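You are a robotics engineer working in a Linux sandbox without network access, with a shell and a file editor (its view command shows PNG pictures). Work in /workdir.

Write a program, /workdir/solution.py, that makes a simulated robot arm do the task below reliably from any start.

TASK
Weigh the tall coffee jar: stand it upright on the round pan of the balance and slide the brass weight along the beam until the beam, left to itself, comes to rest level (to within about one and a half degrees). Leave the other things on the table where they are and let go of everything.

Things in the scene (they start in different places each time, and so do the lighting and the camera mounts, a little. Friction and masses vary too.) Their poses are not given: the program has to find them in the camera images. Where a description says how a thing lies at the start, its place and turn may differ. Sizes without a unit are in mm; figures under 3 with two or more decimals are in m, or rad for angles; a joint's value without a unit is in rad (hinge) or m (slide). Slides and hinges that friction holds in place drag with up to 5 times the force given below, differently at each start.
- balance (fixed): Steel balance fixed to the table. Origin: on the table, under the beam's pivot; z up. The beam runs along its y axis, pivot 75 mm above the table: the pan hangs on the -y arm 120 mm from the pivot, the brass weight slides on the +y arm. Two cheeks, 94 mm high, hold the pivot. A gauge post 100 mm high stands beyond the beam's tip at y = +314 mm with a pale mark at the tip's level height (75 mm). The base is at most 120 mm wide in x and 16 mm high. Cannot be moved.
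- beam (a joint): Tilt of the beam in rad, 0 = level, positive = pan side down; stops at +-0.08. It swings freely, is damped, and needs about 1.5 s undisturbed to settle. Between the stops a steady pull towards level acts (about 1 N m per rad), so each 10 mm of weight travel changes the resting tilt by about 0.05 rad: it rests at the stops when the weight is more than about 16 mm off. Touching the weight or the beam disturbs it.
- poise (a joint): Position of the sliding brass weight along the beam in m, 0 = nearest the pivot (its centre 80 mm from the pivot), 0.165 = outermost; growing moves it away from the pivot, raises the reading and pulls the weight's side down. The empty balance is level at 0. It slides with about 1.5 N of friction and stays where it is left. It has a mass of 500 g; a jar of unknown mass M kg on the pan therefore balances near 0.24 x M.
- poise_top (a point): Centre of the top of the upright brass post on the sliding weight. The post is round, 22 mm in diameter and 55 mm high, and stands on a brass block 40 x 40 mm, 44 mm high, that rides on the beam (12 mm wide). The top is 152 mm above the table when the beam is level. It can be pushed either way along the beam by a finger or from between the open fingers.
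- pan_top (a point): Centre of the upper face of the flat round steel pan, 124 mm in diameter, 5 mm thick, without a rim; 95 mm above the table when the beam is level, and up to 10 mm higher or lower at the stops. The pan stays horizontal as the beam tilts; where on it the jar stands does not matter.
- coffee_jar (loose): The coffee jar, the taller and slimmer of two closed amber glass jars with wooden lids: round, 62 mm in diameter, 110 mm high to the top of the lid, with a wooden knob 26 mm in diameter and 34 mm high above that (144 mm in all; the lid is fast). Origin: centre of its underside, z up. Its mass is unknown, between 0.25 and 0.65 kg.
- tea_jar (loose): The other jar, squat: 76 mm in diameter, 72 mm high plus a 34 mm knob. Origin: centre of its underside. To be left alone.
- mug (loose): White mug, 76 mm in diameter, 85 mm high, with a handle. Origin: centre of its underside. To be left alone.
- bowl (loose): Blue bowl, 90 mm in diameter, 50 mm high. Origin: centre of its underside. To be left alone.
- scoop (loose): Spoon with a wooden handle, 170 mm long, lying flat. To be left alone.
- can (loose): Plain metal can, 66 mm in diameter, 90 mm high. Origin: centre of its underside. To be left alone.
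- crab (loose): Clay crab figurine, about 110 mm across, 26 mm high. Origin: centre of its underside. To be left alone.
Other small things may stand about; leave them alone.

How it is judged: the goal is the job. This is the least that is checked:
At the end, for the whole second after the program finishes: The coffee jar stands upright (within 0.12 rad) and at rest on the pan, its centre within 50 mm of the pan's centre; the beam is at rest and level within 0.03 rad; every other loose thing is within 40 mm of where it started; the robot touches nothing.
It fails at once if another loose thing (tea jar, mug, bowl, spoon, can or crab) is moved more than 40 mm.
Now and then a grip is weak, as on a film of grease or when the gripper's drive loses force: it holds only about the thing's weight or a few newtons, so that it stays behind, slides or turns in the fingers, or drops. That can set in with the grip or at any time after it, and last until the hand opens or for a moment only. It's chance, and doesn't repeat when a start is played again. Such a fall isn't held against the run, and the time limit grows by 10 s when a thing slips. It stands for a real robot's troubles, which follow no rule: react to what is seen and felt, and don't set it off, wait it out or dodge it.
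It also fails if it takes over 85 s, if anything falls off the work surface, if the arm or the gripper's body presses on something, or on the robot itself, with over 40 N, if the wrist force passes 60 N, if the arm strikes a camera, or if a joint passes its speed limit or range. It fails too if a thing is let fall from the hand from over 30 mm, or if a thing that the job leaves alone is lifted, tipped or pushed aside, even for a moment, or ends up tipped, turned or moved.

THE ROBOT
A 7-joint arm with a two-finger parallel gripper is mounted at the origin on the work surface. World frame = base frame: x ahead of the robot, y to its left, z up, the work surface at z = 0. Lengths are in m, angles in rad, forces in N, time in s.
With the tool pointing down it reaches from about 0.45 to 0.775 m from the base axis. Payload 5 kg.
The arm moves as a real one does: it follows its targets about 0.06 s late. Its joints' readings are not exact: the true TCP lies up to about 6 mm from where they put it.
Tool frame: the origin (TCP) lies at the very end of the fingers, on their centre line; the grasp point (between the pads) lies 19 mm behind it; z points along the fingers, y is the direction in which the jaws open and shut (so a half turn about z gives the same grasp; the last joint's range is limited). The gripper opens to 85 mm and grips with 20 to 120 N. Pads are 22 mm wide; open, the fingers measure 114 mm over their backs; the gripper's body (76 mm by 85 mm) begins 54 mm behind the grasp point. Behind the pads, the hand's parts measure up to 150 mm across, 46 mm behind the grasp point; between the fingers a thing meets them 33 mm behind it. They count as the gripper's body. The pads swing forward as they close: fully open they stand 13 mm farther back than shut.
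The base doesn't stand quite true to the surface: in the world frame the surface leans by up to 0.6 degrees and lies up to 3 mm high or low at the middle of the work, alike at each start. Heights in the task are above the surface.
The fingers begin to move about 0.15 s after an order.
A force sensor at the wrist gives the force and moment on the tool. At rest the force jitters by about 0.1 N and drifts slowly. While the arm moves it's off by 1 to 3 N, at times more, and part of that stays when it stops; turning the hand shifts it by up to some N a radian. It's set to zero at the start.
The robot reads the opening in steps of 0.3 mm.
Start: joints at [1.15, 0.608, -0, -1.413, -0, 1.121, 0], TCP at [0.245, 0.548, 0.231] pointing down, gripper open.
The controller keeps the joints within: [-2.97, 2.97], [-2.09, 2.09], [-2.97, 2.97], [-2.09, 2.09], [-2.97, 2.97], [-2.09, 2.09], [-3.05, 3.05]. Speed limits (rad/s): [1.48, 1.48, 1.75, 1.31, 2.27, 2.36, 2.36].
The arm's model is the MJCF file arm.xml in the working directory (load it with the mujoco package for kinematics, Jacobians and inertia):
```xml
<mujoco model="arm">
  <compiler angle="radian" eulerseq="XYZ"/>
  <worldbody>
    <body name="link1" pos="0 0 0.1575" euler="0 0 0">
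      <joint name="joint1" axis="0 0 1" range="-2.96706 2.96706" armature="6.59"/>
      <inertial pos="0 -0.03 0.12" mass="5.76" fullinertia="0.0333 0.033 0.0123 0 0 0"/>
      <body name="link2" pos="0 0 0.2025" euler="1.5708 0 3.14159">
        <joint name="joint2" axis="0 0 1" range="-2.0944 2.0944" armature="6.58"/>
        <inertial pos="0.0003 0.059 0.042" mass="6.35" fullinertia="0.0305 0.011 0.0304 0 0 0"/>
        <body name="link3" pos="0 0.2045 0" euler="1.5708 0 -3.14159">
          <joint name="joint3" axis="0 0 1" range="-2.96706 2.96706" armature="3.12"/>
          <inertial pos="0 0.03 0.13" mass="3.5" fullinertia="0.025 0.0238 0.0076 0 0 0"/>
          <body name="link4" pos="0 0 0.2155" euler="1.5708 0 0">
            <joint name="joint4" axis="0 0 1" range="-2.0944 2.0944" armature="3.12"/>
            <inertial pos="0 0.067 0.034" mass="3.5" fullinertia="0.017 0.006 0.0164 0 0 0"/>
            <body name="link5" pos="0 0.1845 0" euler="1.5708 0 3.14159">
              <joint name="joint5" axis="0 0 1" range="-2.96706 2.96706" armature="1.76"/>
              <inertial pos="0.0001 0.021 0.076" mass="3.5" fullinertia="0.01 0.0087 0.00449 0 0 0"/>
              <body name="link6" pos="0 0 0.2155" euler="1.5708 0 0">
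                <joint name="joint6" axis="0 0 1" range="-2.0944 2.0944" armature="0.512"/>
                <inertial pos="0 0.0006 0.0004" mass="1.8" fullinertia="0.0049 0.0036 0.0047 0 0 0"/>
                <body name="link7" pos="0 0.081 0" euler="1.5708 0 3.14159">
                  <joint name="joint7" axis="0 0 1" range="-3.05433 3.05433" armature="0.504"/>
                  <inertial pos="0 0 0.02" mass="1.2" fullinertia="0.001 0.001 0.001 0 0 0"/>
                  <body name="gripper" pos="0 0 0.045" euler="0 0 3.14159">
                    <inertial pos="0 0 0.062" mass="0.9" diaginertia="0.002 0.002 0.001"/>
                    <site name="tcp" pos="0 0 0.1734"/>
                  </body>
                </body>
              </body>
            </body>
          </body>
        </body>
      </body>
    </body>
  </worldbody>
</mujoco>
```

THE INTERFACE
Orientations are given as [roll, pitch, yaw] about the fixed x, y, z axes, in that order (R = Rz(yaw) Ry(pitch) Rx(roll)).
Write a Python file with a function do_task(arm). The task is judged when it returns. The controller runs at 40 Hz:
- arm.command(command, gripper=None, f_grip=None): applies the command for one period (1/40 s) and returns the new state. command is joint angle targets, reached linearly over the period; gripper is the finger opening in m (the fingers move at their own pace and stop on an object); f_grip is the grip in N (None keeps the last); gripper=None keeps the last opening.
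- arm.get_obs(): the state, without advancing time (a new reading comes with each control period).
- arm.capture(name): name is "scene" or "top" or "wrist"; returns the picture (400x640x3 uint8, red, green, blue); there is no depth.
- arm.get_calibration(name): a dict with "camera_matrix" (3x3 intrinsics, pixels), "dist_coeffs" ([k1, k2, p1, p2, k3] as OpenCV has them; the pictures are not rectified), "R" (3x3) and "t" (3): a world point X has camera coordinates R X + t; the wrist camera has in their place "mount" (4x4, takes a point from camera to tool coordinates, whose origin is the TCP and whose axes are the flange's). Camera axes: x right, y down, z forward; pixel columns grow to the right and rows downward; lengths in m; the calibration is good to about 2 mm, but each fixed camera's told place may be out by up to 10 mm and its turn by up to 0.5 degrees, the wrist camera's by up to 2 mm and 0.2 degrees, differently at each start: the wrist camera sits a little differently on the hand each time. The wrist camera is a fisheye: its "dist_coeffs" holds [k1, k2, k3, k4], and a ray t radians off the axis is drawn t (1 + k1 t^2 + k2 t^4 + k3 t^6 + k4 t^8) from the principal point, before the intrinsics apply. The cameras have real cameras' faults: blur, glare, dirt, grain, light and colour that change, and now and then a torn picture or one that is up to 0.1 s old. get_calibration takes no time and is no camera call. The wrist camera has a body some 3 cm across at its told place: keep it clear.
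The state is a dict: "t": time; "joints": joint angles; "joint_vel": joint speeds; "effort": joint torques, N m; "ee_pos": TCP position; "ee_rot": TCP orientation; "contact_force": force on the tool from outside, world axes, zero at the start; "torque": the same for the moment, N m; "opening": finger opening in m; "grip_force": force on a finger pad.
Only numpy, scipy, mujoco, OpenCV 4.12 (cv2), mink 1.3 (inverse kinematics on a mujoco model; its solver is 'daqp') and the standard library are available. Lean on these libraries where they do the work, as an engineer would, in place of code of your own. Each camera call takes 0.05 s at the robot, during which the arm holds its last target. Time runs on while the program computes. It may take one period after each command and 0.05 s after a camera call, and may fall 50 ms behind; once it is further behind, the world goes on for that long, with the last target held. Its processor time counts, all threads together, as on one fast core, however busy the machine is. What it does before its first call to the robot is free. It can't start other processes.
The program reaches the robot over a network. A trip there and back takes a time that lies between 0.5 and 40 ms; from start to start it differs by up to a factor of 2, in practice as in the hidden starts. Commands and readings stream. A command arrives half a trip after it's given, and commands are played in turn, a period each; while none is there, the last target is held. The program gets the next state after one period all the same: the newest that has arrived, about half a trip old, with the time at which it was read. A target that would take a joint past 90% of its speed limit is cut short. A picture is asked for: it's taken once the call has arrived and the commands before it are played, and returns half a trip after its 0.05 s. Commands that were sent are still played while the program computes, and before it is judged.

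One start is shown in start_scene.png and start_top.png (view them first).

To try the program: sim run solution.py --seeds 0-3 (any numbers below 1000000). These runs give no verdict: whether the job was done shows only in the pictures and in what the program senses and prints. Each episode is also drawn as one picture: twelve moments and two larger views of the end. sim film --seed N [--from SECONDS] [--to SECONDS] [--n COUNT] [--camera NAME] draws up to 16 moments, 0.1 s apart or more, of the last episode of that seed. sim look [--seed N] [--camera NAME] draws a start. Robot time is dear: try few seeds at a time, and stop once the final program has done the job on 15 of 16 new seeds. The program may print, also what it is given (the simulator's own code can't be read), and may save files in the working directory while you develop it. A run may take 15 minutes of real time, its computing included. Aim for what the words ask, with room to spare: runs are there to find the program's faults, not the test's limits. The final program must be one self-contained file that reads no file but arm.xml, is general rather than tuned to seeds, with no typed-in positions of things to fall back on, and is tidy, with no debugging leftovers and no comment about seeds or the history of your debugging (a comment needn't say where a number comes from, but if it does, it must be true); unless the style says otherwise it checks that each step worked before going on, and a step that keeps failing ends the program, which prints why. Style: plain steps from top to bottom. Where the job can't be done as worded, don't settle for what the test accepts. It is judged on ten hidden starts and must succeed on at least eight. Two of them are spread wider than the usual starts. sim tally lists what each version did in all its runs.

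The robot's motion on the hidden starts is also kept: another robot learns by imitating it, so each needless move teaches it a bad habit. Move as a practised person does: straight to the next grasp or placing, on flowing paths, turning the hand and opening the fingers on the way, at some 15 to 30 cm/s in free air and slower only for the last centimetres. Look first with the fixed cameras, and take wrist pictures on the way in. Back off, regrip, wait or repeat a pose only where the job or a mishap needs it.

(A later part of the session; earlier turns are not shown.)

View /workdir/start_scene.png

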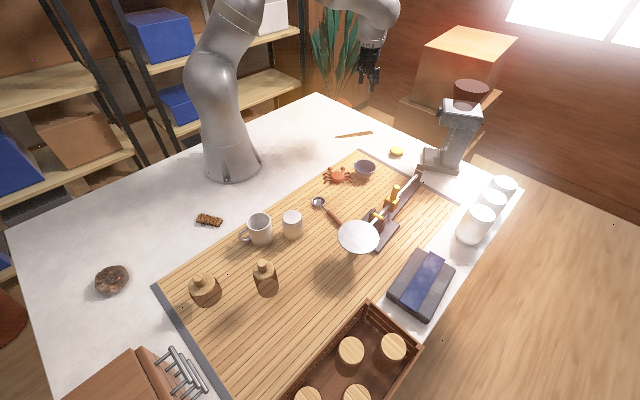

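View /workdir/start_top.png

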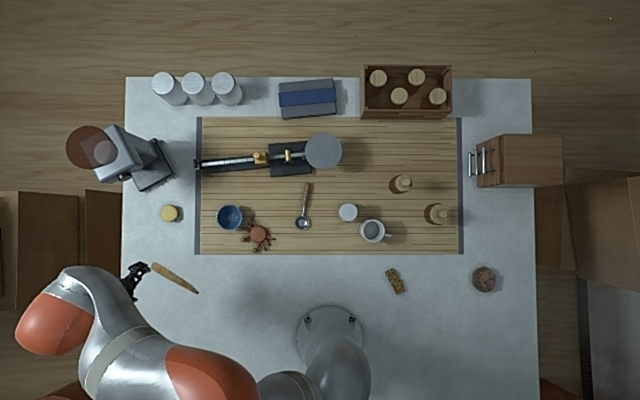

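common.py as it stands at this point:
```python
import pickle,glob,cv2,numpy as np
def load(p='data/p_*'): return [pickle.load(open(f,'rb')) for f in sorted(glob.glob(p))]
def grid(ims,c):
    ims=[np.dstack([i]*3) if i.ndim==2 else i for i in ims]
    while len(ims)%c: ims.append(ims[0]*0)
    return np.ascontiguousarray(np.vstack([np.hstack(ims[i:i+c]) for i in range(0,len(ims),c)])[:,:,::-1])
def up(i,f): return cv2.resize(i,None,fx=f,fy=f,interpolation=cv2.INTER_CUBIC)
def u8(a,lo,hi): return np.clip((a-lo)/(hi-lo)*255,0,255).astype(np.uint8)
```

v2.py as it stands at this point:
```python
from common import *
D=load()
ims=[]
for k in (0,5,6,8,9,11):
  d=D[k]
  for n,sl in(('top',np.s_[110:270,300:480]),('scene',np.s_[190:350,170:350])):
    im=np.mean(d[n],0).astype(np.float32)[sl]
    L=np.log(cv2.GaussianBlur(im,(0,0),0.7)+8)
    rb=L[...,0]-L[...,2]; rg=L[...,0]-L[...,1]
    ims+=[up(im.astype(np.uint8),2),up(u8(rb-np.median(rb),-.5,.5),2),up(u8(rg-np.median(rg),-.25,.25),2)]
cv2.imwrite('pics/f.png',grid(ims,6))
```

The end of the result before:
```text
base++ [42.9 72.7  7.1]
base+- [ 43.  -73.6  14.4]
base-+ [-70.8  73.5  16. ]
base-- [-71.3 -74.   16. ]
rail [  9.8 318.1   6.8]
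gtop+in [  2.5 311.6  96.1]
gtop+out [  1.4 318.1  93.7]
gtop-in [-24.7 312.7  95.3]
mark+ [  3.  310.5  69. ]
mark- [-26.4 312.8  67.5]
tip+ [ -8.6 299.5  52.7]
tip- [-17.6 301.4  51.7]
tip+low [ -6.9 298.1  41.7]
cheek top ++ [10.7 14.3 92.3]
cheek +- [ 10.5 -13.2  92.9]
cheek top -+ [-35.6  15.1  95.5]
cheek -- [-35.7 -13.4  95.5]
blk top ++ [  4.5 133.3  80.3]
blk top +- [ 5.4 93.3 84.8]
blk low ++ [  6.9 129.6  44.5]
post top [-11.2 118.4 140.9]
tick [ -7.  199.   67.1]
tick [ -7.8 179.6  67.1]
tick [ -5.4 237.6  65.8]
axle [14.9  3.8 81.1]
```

```bash
cd /workdir; cat > vis.py <<'E'
import cv2
import numpy as np
from scipy import ndimage
from scipy.spatial.transform import Rotation

cv2.setNumThreads(1)

PIVOT_Z = 0.075
PAN_ARM, PAN_RADIUS, PAN_Z, PAN_THICK = 0.120, 0.062, 0.095, 0.005
POISE_ARM, POISE_TRAVEL = 0.080, 0.165
POST_RADIUS, POST_TOP, BLOCK_TOP = 0.011, 0.152, 0.097
BEAM_STOP = 0.08
COFFEE = (0.031, 0.110)
TEA = (0.038, 0.072)
KNOB_RADIUS, KNOB_HEIGHT = 0.013, 0.034
LID_THICK = 0.008
LID_INSET = 0.001
FIXED_BOXES = np.array([
    [[-60, -75, 0], [60, 75, 16]],
    [[-22, 75, 0], [22, 320, 10]],
    [[-14, 311, 10], [14, 317, 100]],
    [[15, -14, 16], [23, 14, 94]],
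    [[-23, -14, 16], [-15, 14, 94]],
]) / 1000
BEAM_BOX = np.array([[-6, -120, -8], [6, 300, 8]]) / 1000
BLOCK_BOX = np.array([[-20, -20, -22], [20, 20, 22]]) / 1000
UP = np.array([0.0, 0.0, 1.0])


def unit(v):
    return v / (np.linalg.norm(v, axis=-1, keepdims=True) + 1e-12)


def lattice(*axes):
    return np.stack(np.meshgrid(*axes, indexing="ij"), -1).reshape(-1, len(axes))


def span(reach, step):
    n = round(reach / step)
    return np.arange(-n, n + 1) * step


class Picture:
    """A camera picture, with the projection of world points into it."""

    def __init__(self, image, calibration, state=None):
        self.image = image
        self.matrix = calibration["camera_matrix"]
        self.distortion = calibration["dist_coeffs"]
        self.fisheye = "mount" in calibration
        self.hand = np.zeros(image.shape[:2], np.uint8)
        if self.fisheye:
            turn = Rotation.from_euler("xyz", state["ee_rot"]).as_matrix()
            self.R = (turn @ calibration["mount"][:3, :3]).T
            self.eye = state["ee_pos"] + turn @ calibration["mount"][:3, 3]
            gap = state["opening"] / 2
            for side in (-1, 1):
                for half, inner, outer, front in ((0.013, gap - 0.002, gap + 0.014, 0.002),
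                                                  (0.02, 0.0, 0.075, -0.045)):
                    corners = lattice([-half, half], [side * inner, side * outer], [front, -0.1])
                    hull = cv2.convexHull(self.project(state["ee_pos"] + corners @ turn.T))
                    cv2.fillConvexPoly(self.hand, hull.astype(np.int32), 1)
            median = cv2.medianBlur(image, 3)
            image = np.where(cv2.absdiff(image, median) > 40, median, image)
        else:
            self.R = calibration["R"]
            self.eye = -self.R.T @ calibration["t"]
        level = cv2.GaussianBlur(image.astype(np.float32), (0, 0), 0.7)
        level = cv2.log(level + (4 + 0.12 * float(np.median(level[80:300:4, 150:500:4]))))
        # Channels: brightness, warmth (red against blue), redness (red against green).
        self.colour = cv2.transform(level, np.array([[0.3, 0.5, 0.2], [1, 0, -1], [1, -1, 0]]))

    def project(self, points):
        x, y, z = np.moveaxis(((points - self.eye) @ self.R.T).astype(np.float32), -1, 0)
        k = [float(c) for c in self.distortion]
        if self.fisheye:
            radius = np.hypot(x, y) + 1e-9
            angle = np.arctan2(radius, z)
            a = angle * angle
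            scale = angle * (1 + a * (k[0] + a * (k[1] + a * (k[2] + a * k[3])))) / radius
            x, y = x * scale, y * scale
        else:
            x, y = x / z, y / z
            a = x * x + y * y
            scale = 1 + a * (k[0] + a * (k[1] + a * k[4]))
            x, y = (x * scale + 2 * k[2] * x * y + k[3] * (a + 2 * x * x),
                    y * scale + 2 * k[3] * x * y + k[2] * (a + 2 * y * y))
        K = self.matrix.astype(np.float32)
        return np.stack([K[0, 0] * x + K[0, 2], K[1, 1] * y + K[1, 2]], -1)


def sample(image, pixels):
    rows = np.ascontiguousarray(pixels.reshape(len(pixels), -1, 2), np.float32)
    values = cv2.remap(image, rows, None, cv2.INTER_LINEAR, borderMode=cv2.BORDER_REPLICATE)
    return values.reshape(pixels.shape[:-1] + image.shape[2:])


def normals(strokes):
    along = unit(strokes[..., -1, :] - strokes[..., 0, :])
    return np.stack([along[..., 1], -along[..., 0]], -1)


# ---- jars
def glass_outline(foot, axis, size, eye, pieces=(7, 4), dots=2):
    """Strokes round the visible glass of a jar; vectorised over foot and axis."""
    radius, height = size[0], size[1] - LID_THICK
    foot, axis = np.broadcast_arrays(foot, axis)
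    sight = eye - foot
    across = sight - np.sum(sight * axis, -1, keepdims=True) * axis
    near = unit(across)
    side = np.cross(axis, near)
    limb = np.arccos(np.minimum(radius / (np.linalg.norm(across, axis=-1) + 1e-9), 0.5))
    arc, line = ((np.arange(n * dots) + 0.5) / (n * dots) for n in pieces)
    turn = np.r_[2 * arc - 1, line * 0 + 1, 1 - 2 * arc, line * 0 - 1] * limb[..., None]
    rise = np.r_[arc * 0, line, arc * 0 + 1, 1 - line] * height
    points = (foot[..., None, :] + rise[:, None] * axis[..., None, :]
              + radius * (np.cos(turn)[..., None] * near[..., None, :]
                          + np.sin(turn)[..., None] * side[..., None, :]))
    return points.reshape(points.shape[:-2] + (-1, dots, 3))

GLASS=np.array([-1, 0.5, 1.5],np.float32)
def glass_score(picture, feet, axis, size, blur):
    """How well amber glass, darker and redder than what borders it, fills a jar's outline."""
    amber = cv2.GaussianBlur(picture.colour @ GLASS, (0, 0), blur)
    strokes = picture.project(glass_outline(feet, axis, size, picture.eye))
    middle, normal = strokes.mean(-2), normals(strokes) * (0.6 + blur)
    step = sample(amber, middle + normal) - sample(amber, middle - normal)
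    length = np.linalg.norm(strokes[..., 1, :] - strokes[..., 0, :], axis=-1)
    weight = np.minimum(length, 1.5) / 1.5
    return np.mean(np.tanh(step / 0.25) * weight, -1)
E
cat > t1.py <<'E'
from common import *
from vis import *
import time
D=load()
xs=np.arange(.3,.85,.004); ys=np.arange(-.5,.5,.004)
G=lattice(xs,ys,[0.])
ims=[]
for d in D[:12]:
    row=[]
    for n in('top','scene'):
        p=Picture(d[n][0],d['cal_'+n])
        t=time.time()
        s=[np.concatenate([glass_score(p,g,UP,sz,.8) for g in np.array_split(G,4)]).reshape(len(xs),-1)[::-1,::-1] for sz in(COFFEE,TEA)]
        row.append(u8(np.dstack([s[0],s[1],s[1]]),0.1,.9))
    print(time.time()-t)
    ims+=[up(r,2) for r in row]
cv2.imwrite('pics/f.png',grid(ims,4))
E
python t1.py
```

View /workdir/pics/f.png

```text
0.3919951915740967
0.3816218376159668
0.39760422706604004
0.3841209411621094
0.39491724967956543
0.38802027702331543
0.4061160087585449
0.3921496868133545
0.44912052154541016
0.4552483558654785
0.47591352462768555
0.4615786075592041
```

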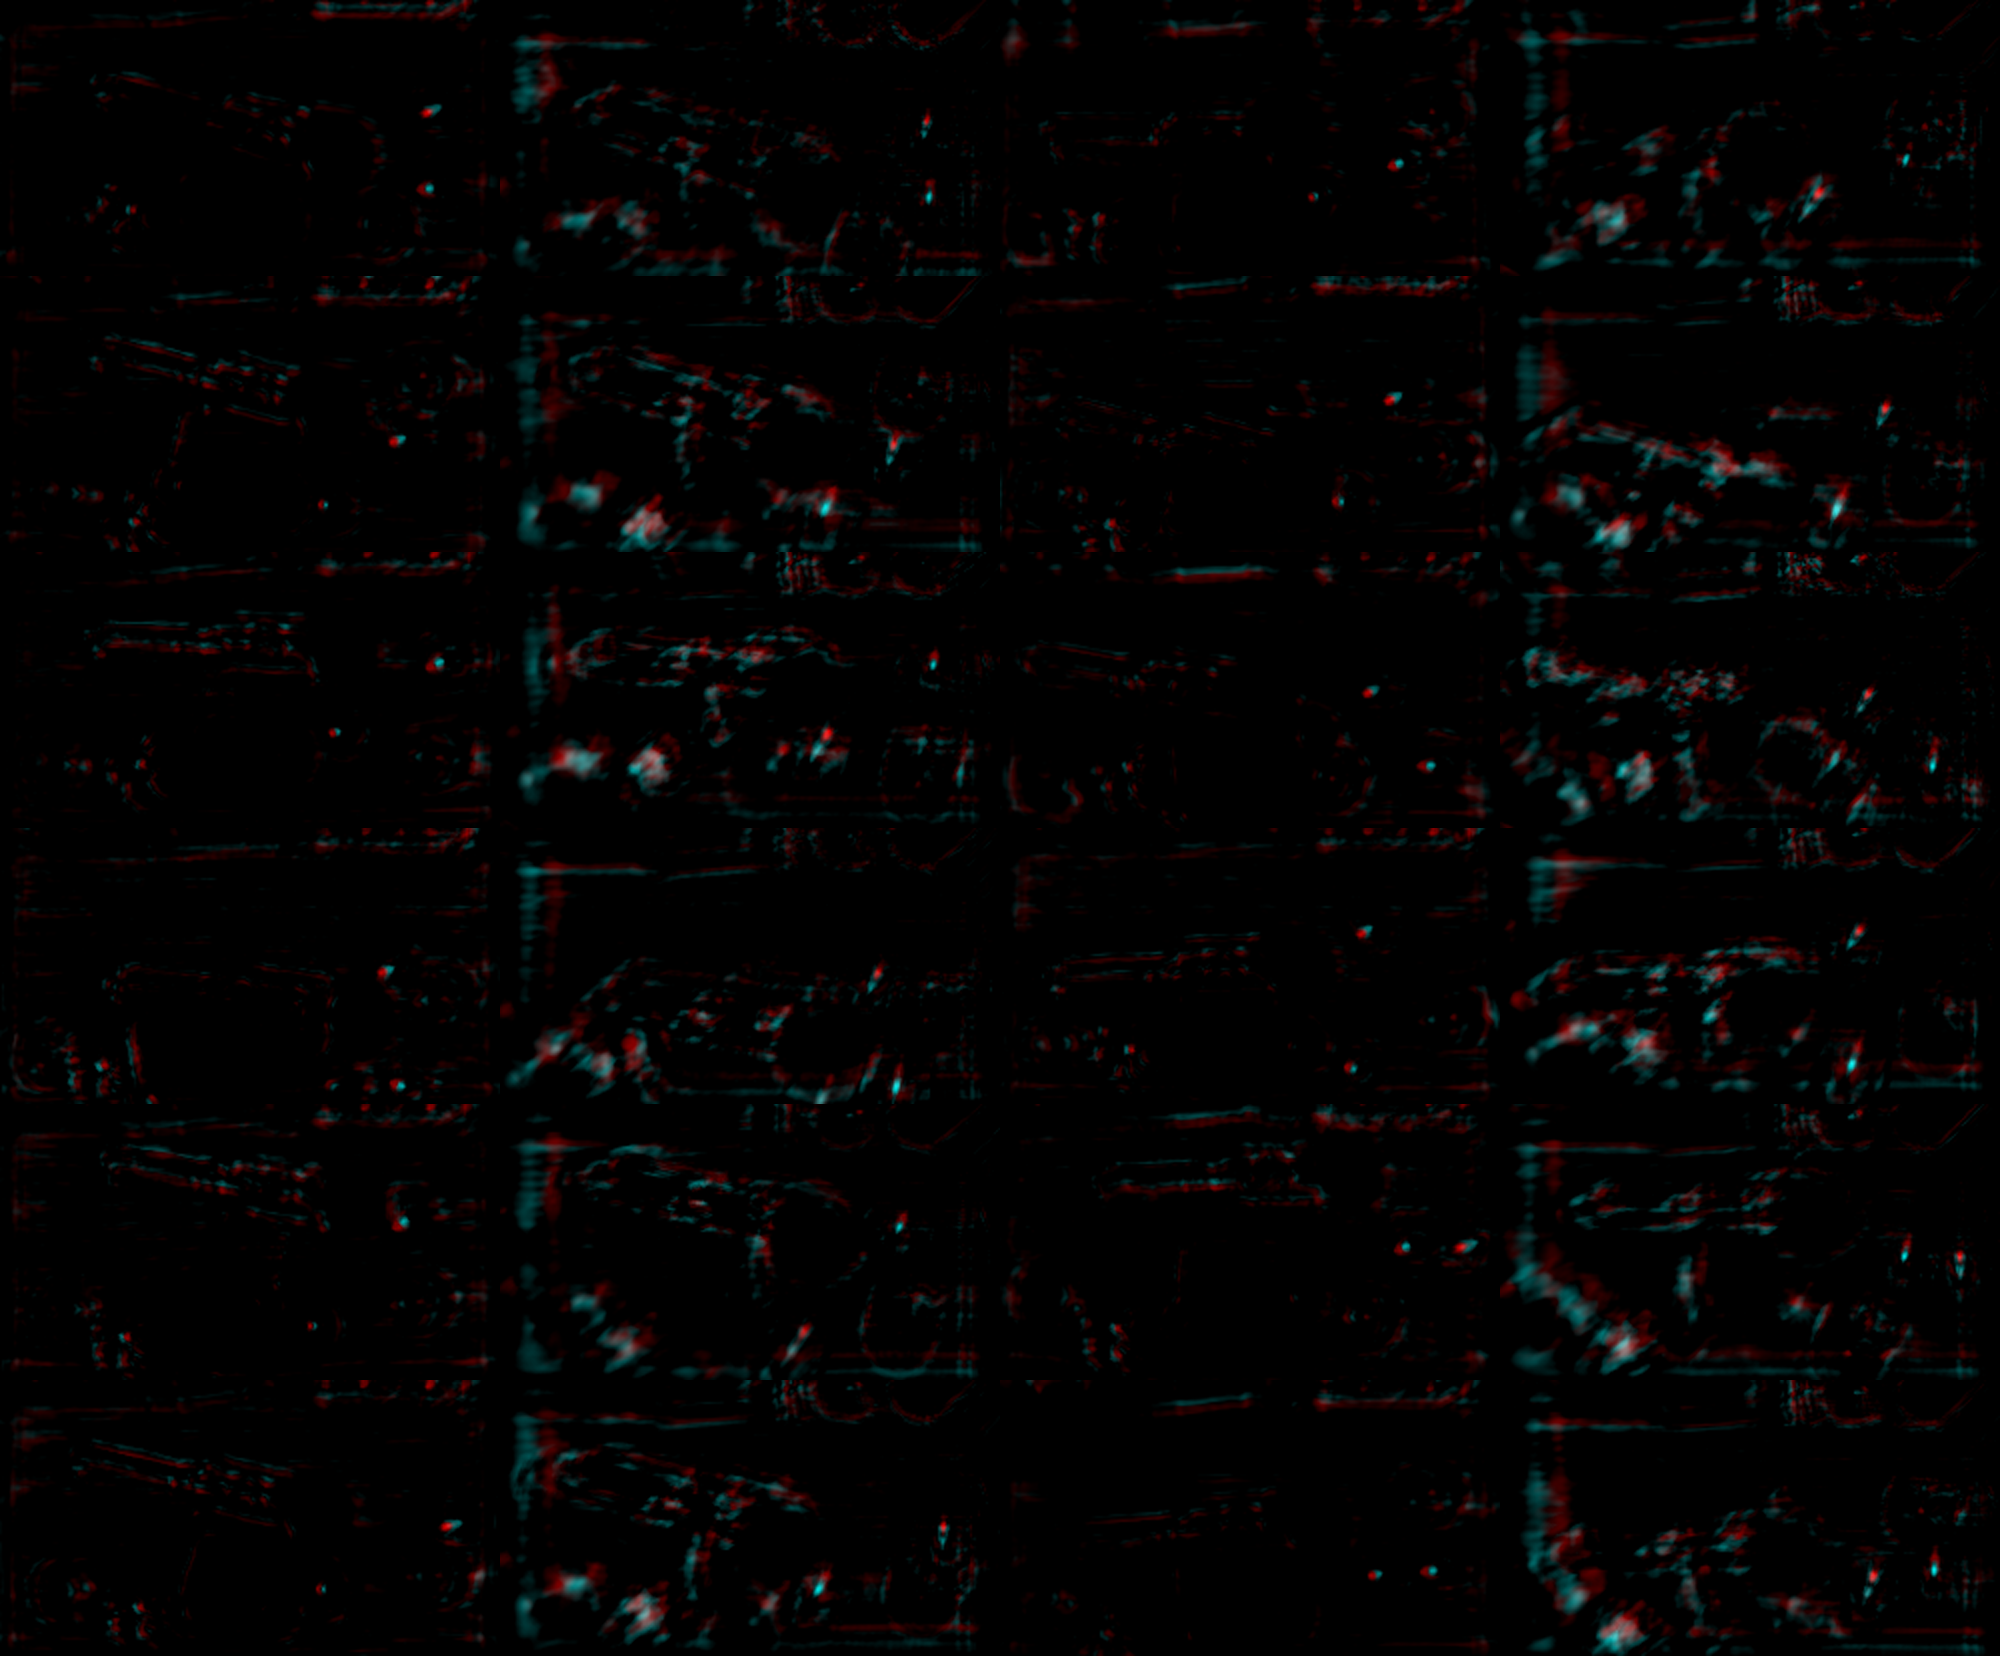

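```bash
cd /workdir; cat >> vis.py <<'E'


# ---- fitting
def pixel_motion(picture, model, guess):
    """A model's strokes in the picture, and how their middles move with each parameter."""
    step = 2e-4
    strokes = picture.project(model(guess + step * np.eye(len(guess) + 1, len(guess), -1)))
    middles = strokes.mean(-2)
    return strokes[0], np.moveaxis(middles[1:] - middles[0], 0, -1) / step


def in_view(picture, strokes):
    height, width = picture.hand.shape
    framed = np.all((strokes > 6) & (strokes < [width - 6, height - 6]), axis=(-1, -2))
    long_enough = np.linalg.norm(strokes[:, -1] - strokes[:, 0], axis=-1) > 1.5
    return framed & long_enough & ~sample(picture.hand, strokes).any(-1)

CW=np.array([1, 1.5, 1.5], np.float32)
def edge_value(change, signed):
    """0..1 for a change of colour across strokes; signed strokes want glass on their inside."""
    size = np.where(signed, np.maximum(change @ GLASS, 0), np.linalg.norm(change * CW, axis=-1))
    return size / (size + 0.15)


def search(picture, model, guess, shifts, signed=False, blur=1.5):
    """Of guess + shifts, the parameters that put the model's strokes best on edges."""
    strokes, motion = pixel_motion(picture, model, guess)
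    keep = in_view(picture, strokes)
    signed = np.broadcast_to(signed, len(keep))[keep]
    colour = cv2.GaussianBlur(picture.colour, (0, 0), blur)
    middle = strokes[keep].mean(1) + (motion[keep] @ shifts.T).transpose(2, 0, 1)
    normal = normals(strokes[keep]) * blur
    change = sample(colour, middle + normal) - sample(colour, middle - normal)
    return guess + shifts[np.argmax(edge_value(change, signed).sum(1))]


def refine(picture, model, guess, spread, signed=False, widths=(2.5, 1.5, 0.8)):
    """Pull a model's strokes onto the nearest edges. Returns the parameters and each
    stroke's agreement (0..1, NaN where it is out of view)."""
    offsets = span(7, 0.25)
    fit = np.array(guess, float)
    for width in widths:
        strokes, motion = pixel_motion(picture, model, fit)
        keep = in_view(picture, strokes)
        normal = normals(strokes[keep])
        slope = np.einsum("ci,cik->ck", normal, motion[keep])
        across = strokes[keep][:, :, None] + normal[:, None, None] * offsets[:, None]
        profile = sample(picture.level, across).mean(1)
        profile = profile / profile.mean(1, keepdims=True) @ MIX.T
        value = edge_value(profile[:, 6:] - profile[:, :-6], np.broadcast_to(signed, len(keep))[keep, None])
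        peaks = value[:, 1:-1] * ((value[:, 1:-1] > value[:, :-2]) & (value[:, 1:-1] >= value[:, 2:]))
        shift = np.zeros(len(fit))
        for _ in range(6):
            miss = offsets[4:-4] - (slope @ shift)[:, None]
            vote = peaks ** 2 * np.exp(-0.5 * (miss / width) ** 2)
            vote /= vote.sum(1, keepdims=True) + 0.08
            weight = vote.sum(1) / max(width, 1) ** 2
            pull = (vote * miss).sum(1) / max(width, 1) ** 2
            shift += np.linalg.solve(slope.T * weight @ slope + np.diag(spread ** -2.0),
                                     slope.T @ pull - (fit + shift - guess) / spread ** 2)
        fit += shift
    agreement = np.full(len(keep), np.nan)
    agreement[keep] = vote.sum(1)
    return fit, agreement


# ---- balance
def strokes_between(a, b, length=0.018, dots=4):
    count = max(1, round(np.linalg.norm(b - a) / length))
    share = (np.arange(count * dots) + 0.5) / (count * dots)
    return (a + share[:, None] * (b - a)).reshape(count, dots, 3)


def box_strokes(box):
    corners = lattice(*box.T)
    return np.concatenate([strokes_between(corners[i], corners[i | bit])
                           for bit in (1, 2, 4) for i in range(8) if not i & bit])


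def ring_strokes(radius, z, count, dots=4):
    angle = np.arange(count * dots) * 2 * np.pi / (count * dots)
    return np.stack([radius * np.cos(angle), radius * np.sin(angle), angle * 0 + z], -1).reshape(count, dots, 3)


FIXED, BEAM, POISE, PAN = range(4)
X, Y, Z, TIP_X, TIP_Y, YAW, TILT, SLIDE = range(8)


def part_frames(balance):
    """World rotations and origins of the balance's parts for rows of parameters."""
    base = Rotation.from_euler("xyz", balance[..., TIP_X:YAW + 1]).as_matrix()
    beam = base @ Rotation.from_rotvec(balance[..., TILT, None] * [1, 0, 0]).as_matrix()
    origin = balance[..., :3]
    pivot = origin + PIVOT_Z * base[..., 2]
    poise = pivot + (POISE_ARM + balance[..., SLIDE, None]) * beam[..., 1]
    pan = pivot - PAN_ARM * beam[..., 1] + (PAN_Z - PIVOT_Z) * base[..., 2]
    return np.stack([base, beam, beam, base], -3), np.stack([origin, pivot, poise, pan], -2)


def balance_model(balance, eye, loaded):
    """The edges of the balance that show from eye: a function of the parameters, and their parts."""
    turns, origins = part_frames(balance)
    eyes = np.einsum("pji,pj->pi", turns, eye - origins)
    post_top = POST_TOP - PIVOT_Z
    limb = POST_RADIUS * unit(np.cross(UP, eyes[POISE]))
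    solids = [(FIXED, box) for box in FIXED_BOXES] + [(BEAM, BEAM_BOX), (POISE, BLOCK_BOX)]
    edges = [(part, box_strokes(box)) for part, box in solids]
    edges += [(POISE, strokes_between(side + 0.03 * UP, side + post_top * UP)) for side in (limb, -limb)]
    edges += [(POISE, ring_strokes(POST_RADIUS, post_top, 6)), (PAN, ring_strokes(PAN_RADIUS, -0.001, 20))]
    strokes = np.concatenate([s for _, s in edges])
    parts = np.concatenate([np.full(len(s), part) for part, s in edges])

    def place(rows, keep=slice(None)):
        turn, origin = part_frames(rows)
        return (strokes[keep] @ np.swapaxes(turn[..., parts[keep], :, :], -1, -2)
                + origin[..., parts[keep], None, :])

    solids += [(POISE, np.array([[-0.008, -0.008, 0], [0.008, 0.008, post_top]])),
               (PAN, np.array([[-0.043, -0.043, -PAN_THICK], [0.043, 0.043, 0]])),
               (PAN, np.array([[-0.02, -0.058, -PAN_THICK], [0.02, 0.058, 0]])),
               (FIXED, np.array([[-0.02, -0.01, 0.065], [0.02, 0.01, 0.086]]))]
    if loaded:
        solids += [(PAN, np.array([[-0.036, -0.036, 0], [0.036, 0.036, COFFEE[1]]]))]
    world = place(balance)
    shown = np.ones(len(strokes), bool)
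    for part, box in solids:
        local = (world - origins[part]) @ turns[part]
        hits = (box + [[3e-4], [-3e-4]] - local[..., None, :]) / (eyes[part] - local + 1e-9)[..., None, :]
        enter, leave = hits.min(-2).max(-1), hits.max(-2).min(-1)
        shown &= ~((enter < leave) & (leave > 0)).any(-1)
    return (lambda rows: place(rows, shown)), parts[shown]


def spot_balance(top):
    """Rough place and turn of the balance: a grey disc and bar on the warm mat."""
    warmth = top.colour[..., 1]
    xs, ys = np.arange(0.3, 0.85, 0.005), span(0.5, 0.005)
    plane = lattice(xs, ys, [PAN_Z]).reshape(len(xs), len(ys), 3)
    low, high = np.percentile(sample(warmth, top.project(plane)), [10, 70])
    grey = np.clip((high - warmth) / (high - low), 0, 1).astype(np.float32)
    radius = np.hypot(*np.meshgrid(span(0.08, 0.005), span(0.08, 0.005)))
    disc, rim = radius < PAN_RADIUS, (radius > PAN_RADIUS + 0.003) & (radius < 0.08)
    roundness = cv2.filter2D(sample(grey, top.project(plane)), -1, disc / disc.sum() - rim / rim.sum())
    peaks = np.flatnonzero(roundness == ndimage.maximum_filter(roundness, 9))
    peaks = peaks[np.argsort(-roundness.flat[peaks])[:10]]
    along = np.r_[np.linspace(0.09, 0.18, 5), np.linspace(0.28, 0.43, 15)]
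    flank = np.where(along < 0.2, 0.075, 0.04)
    bar = np.stack([np.stack([side * flank, along, along * 0 - 0.06], -1) for side in (0, -1, 1)])
    yaws = span(np.pi, 0.02)
    turns = Rotation.from_euler("z", yaws[:, None]).as_matrix()
    pans = plane.reshape(-1, 3)[peaks]
    seen = sample(grey, top.project(pans[:, None, None, None] + np.einsum("yij,snj->ysni", turns, bar))).mean(-1)
    score = roundness.flat[peaks][:, None] + seen[..., 0] - seen[..., 1:].mean(-1)
    pan, yaw = np.unravel_index(np.argmax(score), score.shape)
    origin = pans[pan] + PAN_ARM * turns[yaw, :, 1]
    return np.array([origin[0], origin[1], 0, 0, 0, yaws[yaw], -BEAM_STOP, 0.03]), score.max()


def shifts_in(size, **axes):
    pass

def grid_of(size, axes):
    """Parameter shifts: every combination of the given {index: values}."""
    values = lattice(*axes.values())
    shifts = np.zeros((len(values), size))
    shifts[:, list(axes)] = values
    return shifts
E
python - <<'E'
s=open('/workdir/vis.py').read()
s=s.replace("""        level = cv2.log(level + (4 + 0.12 * float(np.median(level[80:300:4, 150:500:4]))))
        # Channels: brightness, warmth (red against blue), redness (red against green).
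        self.colour = cv2.transform(level, np.array([[0.3, 0.5, 0.2], [1, 0, -1], [1, -1, 0]]))""","""        self.level = level + (4 + 0.12 * float(np.median(level[80:300:4, 150:500:4])))
        self.colour = cv2.transform(cv2.log(self.level), MIX)""")
s=s.replace("UP = np","MIX = np.array([[0.3, 0.5, 0.2], [1, 0, -1], [1, -1, 0]], np.float32)\nUP = np")
open('/workdir/vis.py','w').write(s)
E
cat >> common.py <<'E'
def draw(pic,strokes3,agree=None,f=3,gain=True):
    im=pic.image.astype(np.float32)
    if gain: im=np.clip(im*max(1,120/np.median(im[80:300,150:500])),0,255)
    im=up(im.astype(np.uint8),f); s=pic.project(strokes3)
    for i,k in enumerate(s):
        a=1 if agree is None else agree[i]
        if np.isnan(a): continue
        for p in k: cv2.circle(im,tuple(int(v) for v in ((p+.5)*f-.5)*16),16,(0,255,0) if a>.4 else (255,0,255),-1,cv2.LINE_AA,4)
    return im
E
cat > t2.py <<'E'
from common import *
from vis import *
import time
np.set_printoptions(precision=4,suppress=True,linewidth=150)
ims=[]
for d in load():
    t=time.time()
    top=Picture(d['top'][0],d['cal_top']); sc=Picture(d['scene'][0],d['cal_scene'])
    b,s=spot_balance(top)
    m,parts=balance_model(b,top.eye,False)
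    b1=search(top,m,b,grid_of(8,{X:span(.009,.003),Y:span(.009,.003),YAW:span(.03,.01)}),blur=1)
    b1=search(top,m,b1,grid_of(8,{SLIDE:span(.04,.003)}),blur=1)
    m,parts=balance_model(b1,top.eye,False)
    sp=np.array([.01,.01,1e-4,1e-4,1e-4,.03,1e-3,.01])
    b1,a=refine(top,m,b1,sp,widths=(1.2,.7))
    m2,_=balance_model(b1,sc.eye,False)
    b2=search(sc,m2,b1,grid_of(8,{X:span(.036,.003),Y:span(.036,.003)}),blur=1)
    b2,a2=refine(sc,m2,b2,sp,widths=(1.2,.7))
    print(round(s,2),b1[[0,1,5,7]],(b1-b)[[0,1,5]],(b2-b1)[[0,1,5,7]],np.nanmean(a).round(2),np.nanmean(a2).round(2),round(time.time()-t,3))
    ims+=[draw(top,m(b1),a)[360:750,570:1230],draw(sc,m2(b2),a2)[450:840,720:1380]]
cv2.imwrite('pics/f.png',grid(ims[:12],3))
d=load('data/q_*')[0]; ims=[]
b,s=spot_balance(Picture(d['top'][0],d['cal_top']))
for k in range(6):
    t=time.time()
    w=Picture(d['w'][k][0],d['cal_wrist'],d['w'][k][1])
    m,parts=balance_model(b,w.eye,False)
    b1=search(w,m,b,grid_of(8,{X:span(.024,.002),Y:span(.024,.003),YAW:span(.02,.01)}))
    m,parts=balance_model(b1,w.eye,False)
    b1,a=refine(w,m,b1,np.array([.01,.01,.006,.008,.008,.02,.05,.01]))
    print(b1,np.nanmean(a),time.time()-t)
    ims.append(draw(w,m(b1),a)[330:900,390:1890])
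cv2.imwrite('pics/z.png',grid([ims[1],ims[3],ims[4]],1))
E
python t2.py
```

View /workdir/pics/f.png

View /workdir/pics/z.png

```text
1.27 [ 0.5655 -0.0328 -0.294   0.0328] [0.0001 0.0026 0.006 ] [-0.0145  0.0022 -0.005   0.0022] 0.7 0.73 0.063
1.52 [ 0.5685  0.0532 -0.0188  0.0228] [ 0.0035  0.0032 -0.0188] [ 0.0121 -0.0173  0.0032 -0.0024] 0.73 0.72 0.057
1.51 [ 0.599  -0.0207 -0.2693  0.0262] [-0.0018  0.0034 -0.0093] [-0.0005  0.002   0.0004  0.0009] 0.78 0.77 0.051
1.44 [ 0.4745  0.0436 -0.2605  0.0408] [-0.0014  0.0027 -0.0005] [-0.0109  0.0044 -0.0009 -0.0031] 0.81 0.73 0.052
1.45 [ 0.6433 -0.0349 -0.0529  0.0427] [-0.0015  0.0052 -0.0129] [ 0.0002  0.0064  0.0008 -0.0028] 0.8 0.76 0.055
1.31 [ 0.5646  0.1068 -0.1887  0.0207] [ 0.0005 -0.0017 -0.0287] [ 0.0012 -0.0041  0.0099 -0.003 ] 0.73 0.76 0.058
1.43 [ 0.4843 -0.0693 -0.1349  0.0008] [-0.0001  0.0015 -0.0149] [ 0.0027  0.007  -0.0062 -0.0016] 0.78 0.69 0.058
1.45 [0.551  0.0444 0.0289 0.016 ] [ 0.0007  0.0045 -0.0111] [ 0.0122 -0.0013  0.0001 -0.0027] 0.82 0.76 0.056
1.49 [ 0.6552 -0.057  -0.1939  0.0289] [-0.0012  0.005  -0.0139] [-0.0037  0.005  -0.0177  0.0026] 0.79 0.75 0.054
1.57 [ 0.6856 -0.0463  0.0297  0.0317] [ 0.0004  0.0038 -0.0103] [-0.0152  0.0021 -0.003   0.0031] 0.78 0.77 0.052
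1.45 [ 0.6016  0.0063 -0.2407  0.0102] [ 0.0004  0.0042 -0.0207] [0.0041 0.0073 0.0089 0.0021] 0.78 0.75 0.054
1.52 [0.544  0.0106 0.072  0.0342] [-0.0014  0.001  -0.008 ] [ 0.0056 -0.0058 -0.0036 -0.0034] 0.74 0.76 0.054
[ 0.5523 -0.0391 -0.0011 -0.0055  0.0004 -0.3016 -0.0823  0.0324] 0.6846260596413264 0.04850149154663086
[ 0.553  -0.0374 -0.0009 -0.0062  0.0015 -0.297  -0.0835  0.032 ] 0.6110301432596158 0.04374837875366211
[ 0.5541 -0.0375  0.0001 -0.0082 -0.003  -0.2949 -0.0801  0.0321] 0.5681782209281432 0.047625064849853516
[ 0.5522 -0.0382 -0.0011 -0.0013  0.004  -0.2997 -0.0801  0.0333] 0.6628340765508588 0.04950761795043945
[ 0.5516 -0.0376 -0.0019  0.0005  0.0047 -0.2992 -0.0803  0.0333] 0.6882536348250816 0.050283193588256836
[ 0.551  -0.0348 -0.0027 -0.0003  0.0083 -0.2977 -0.0794  0.0343] 0.6494091338640914 0.042409420013427734
```

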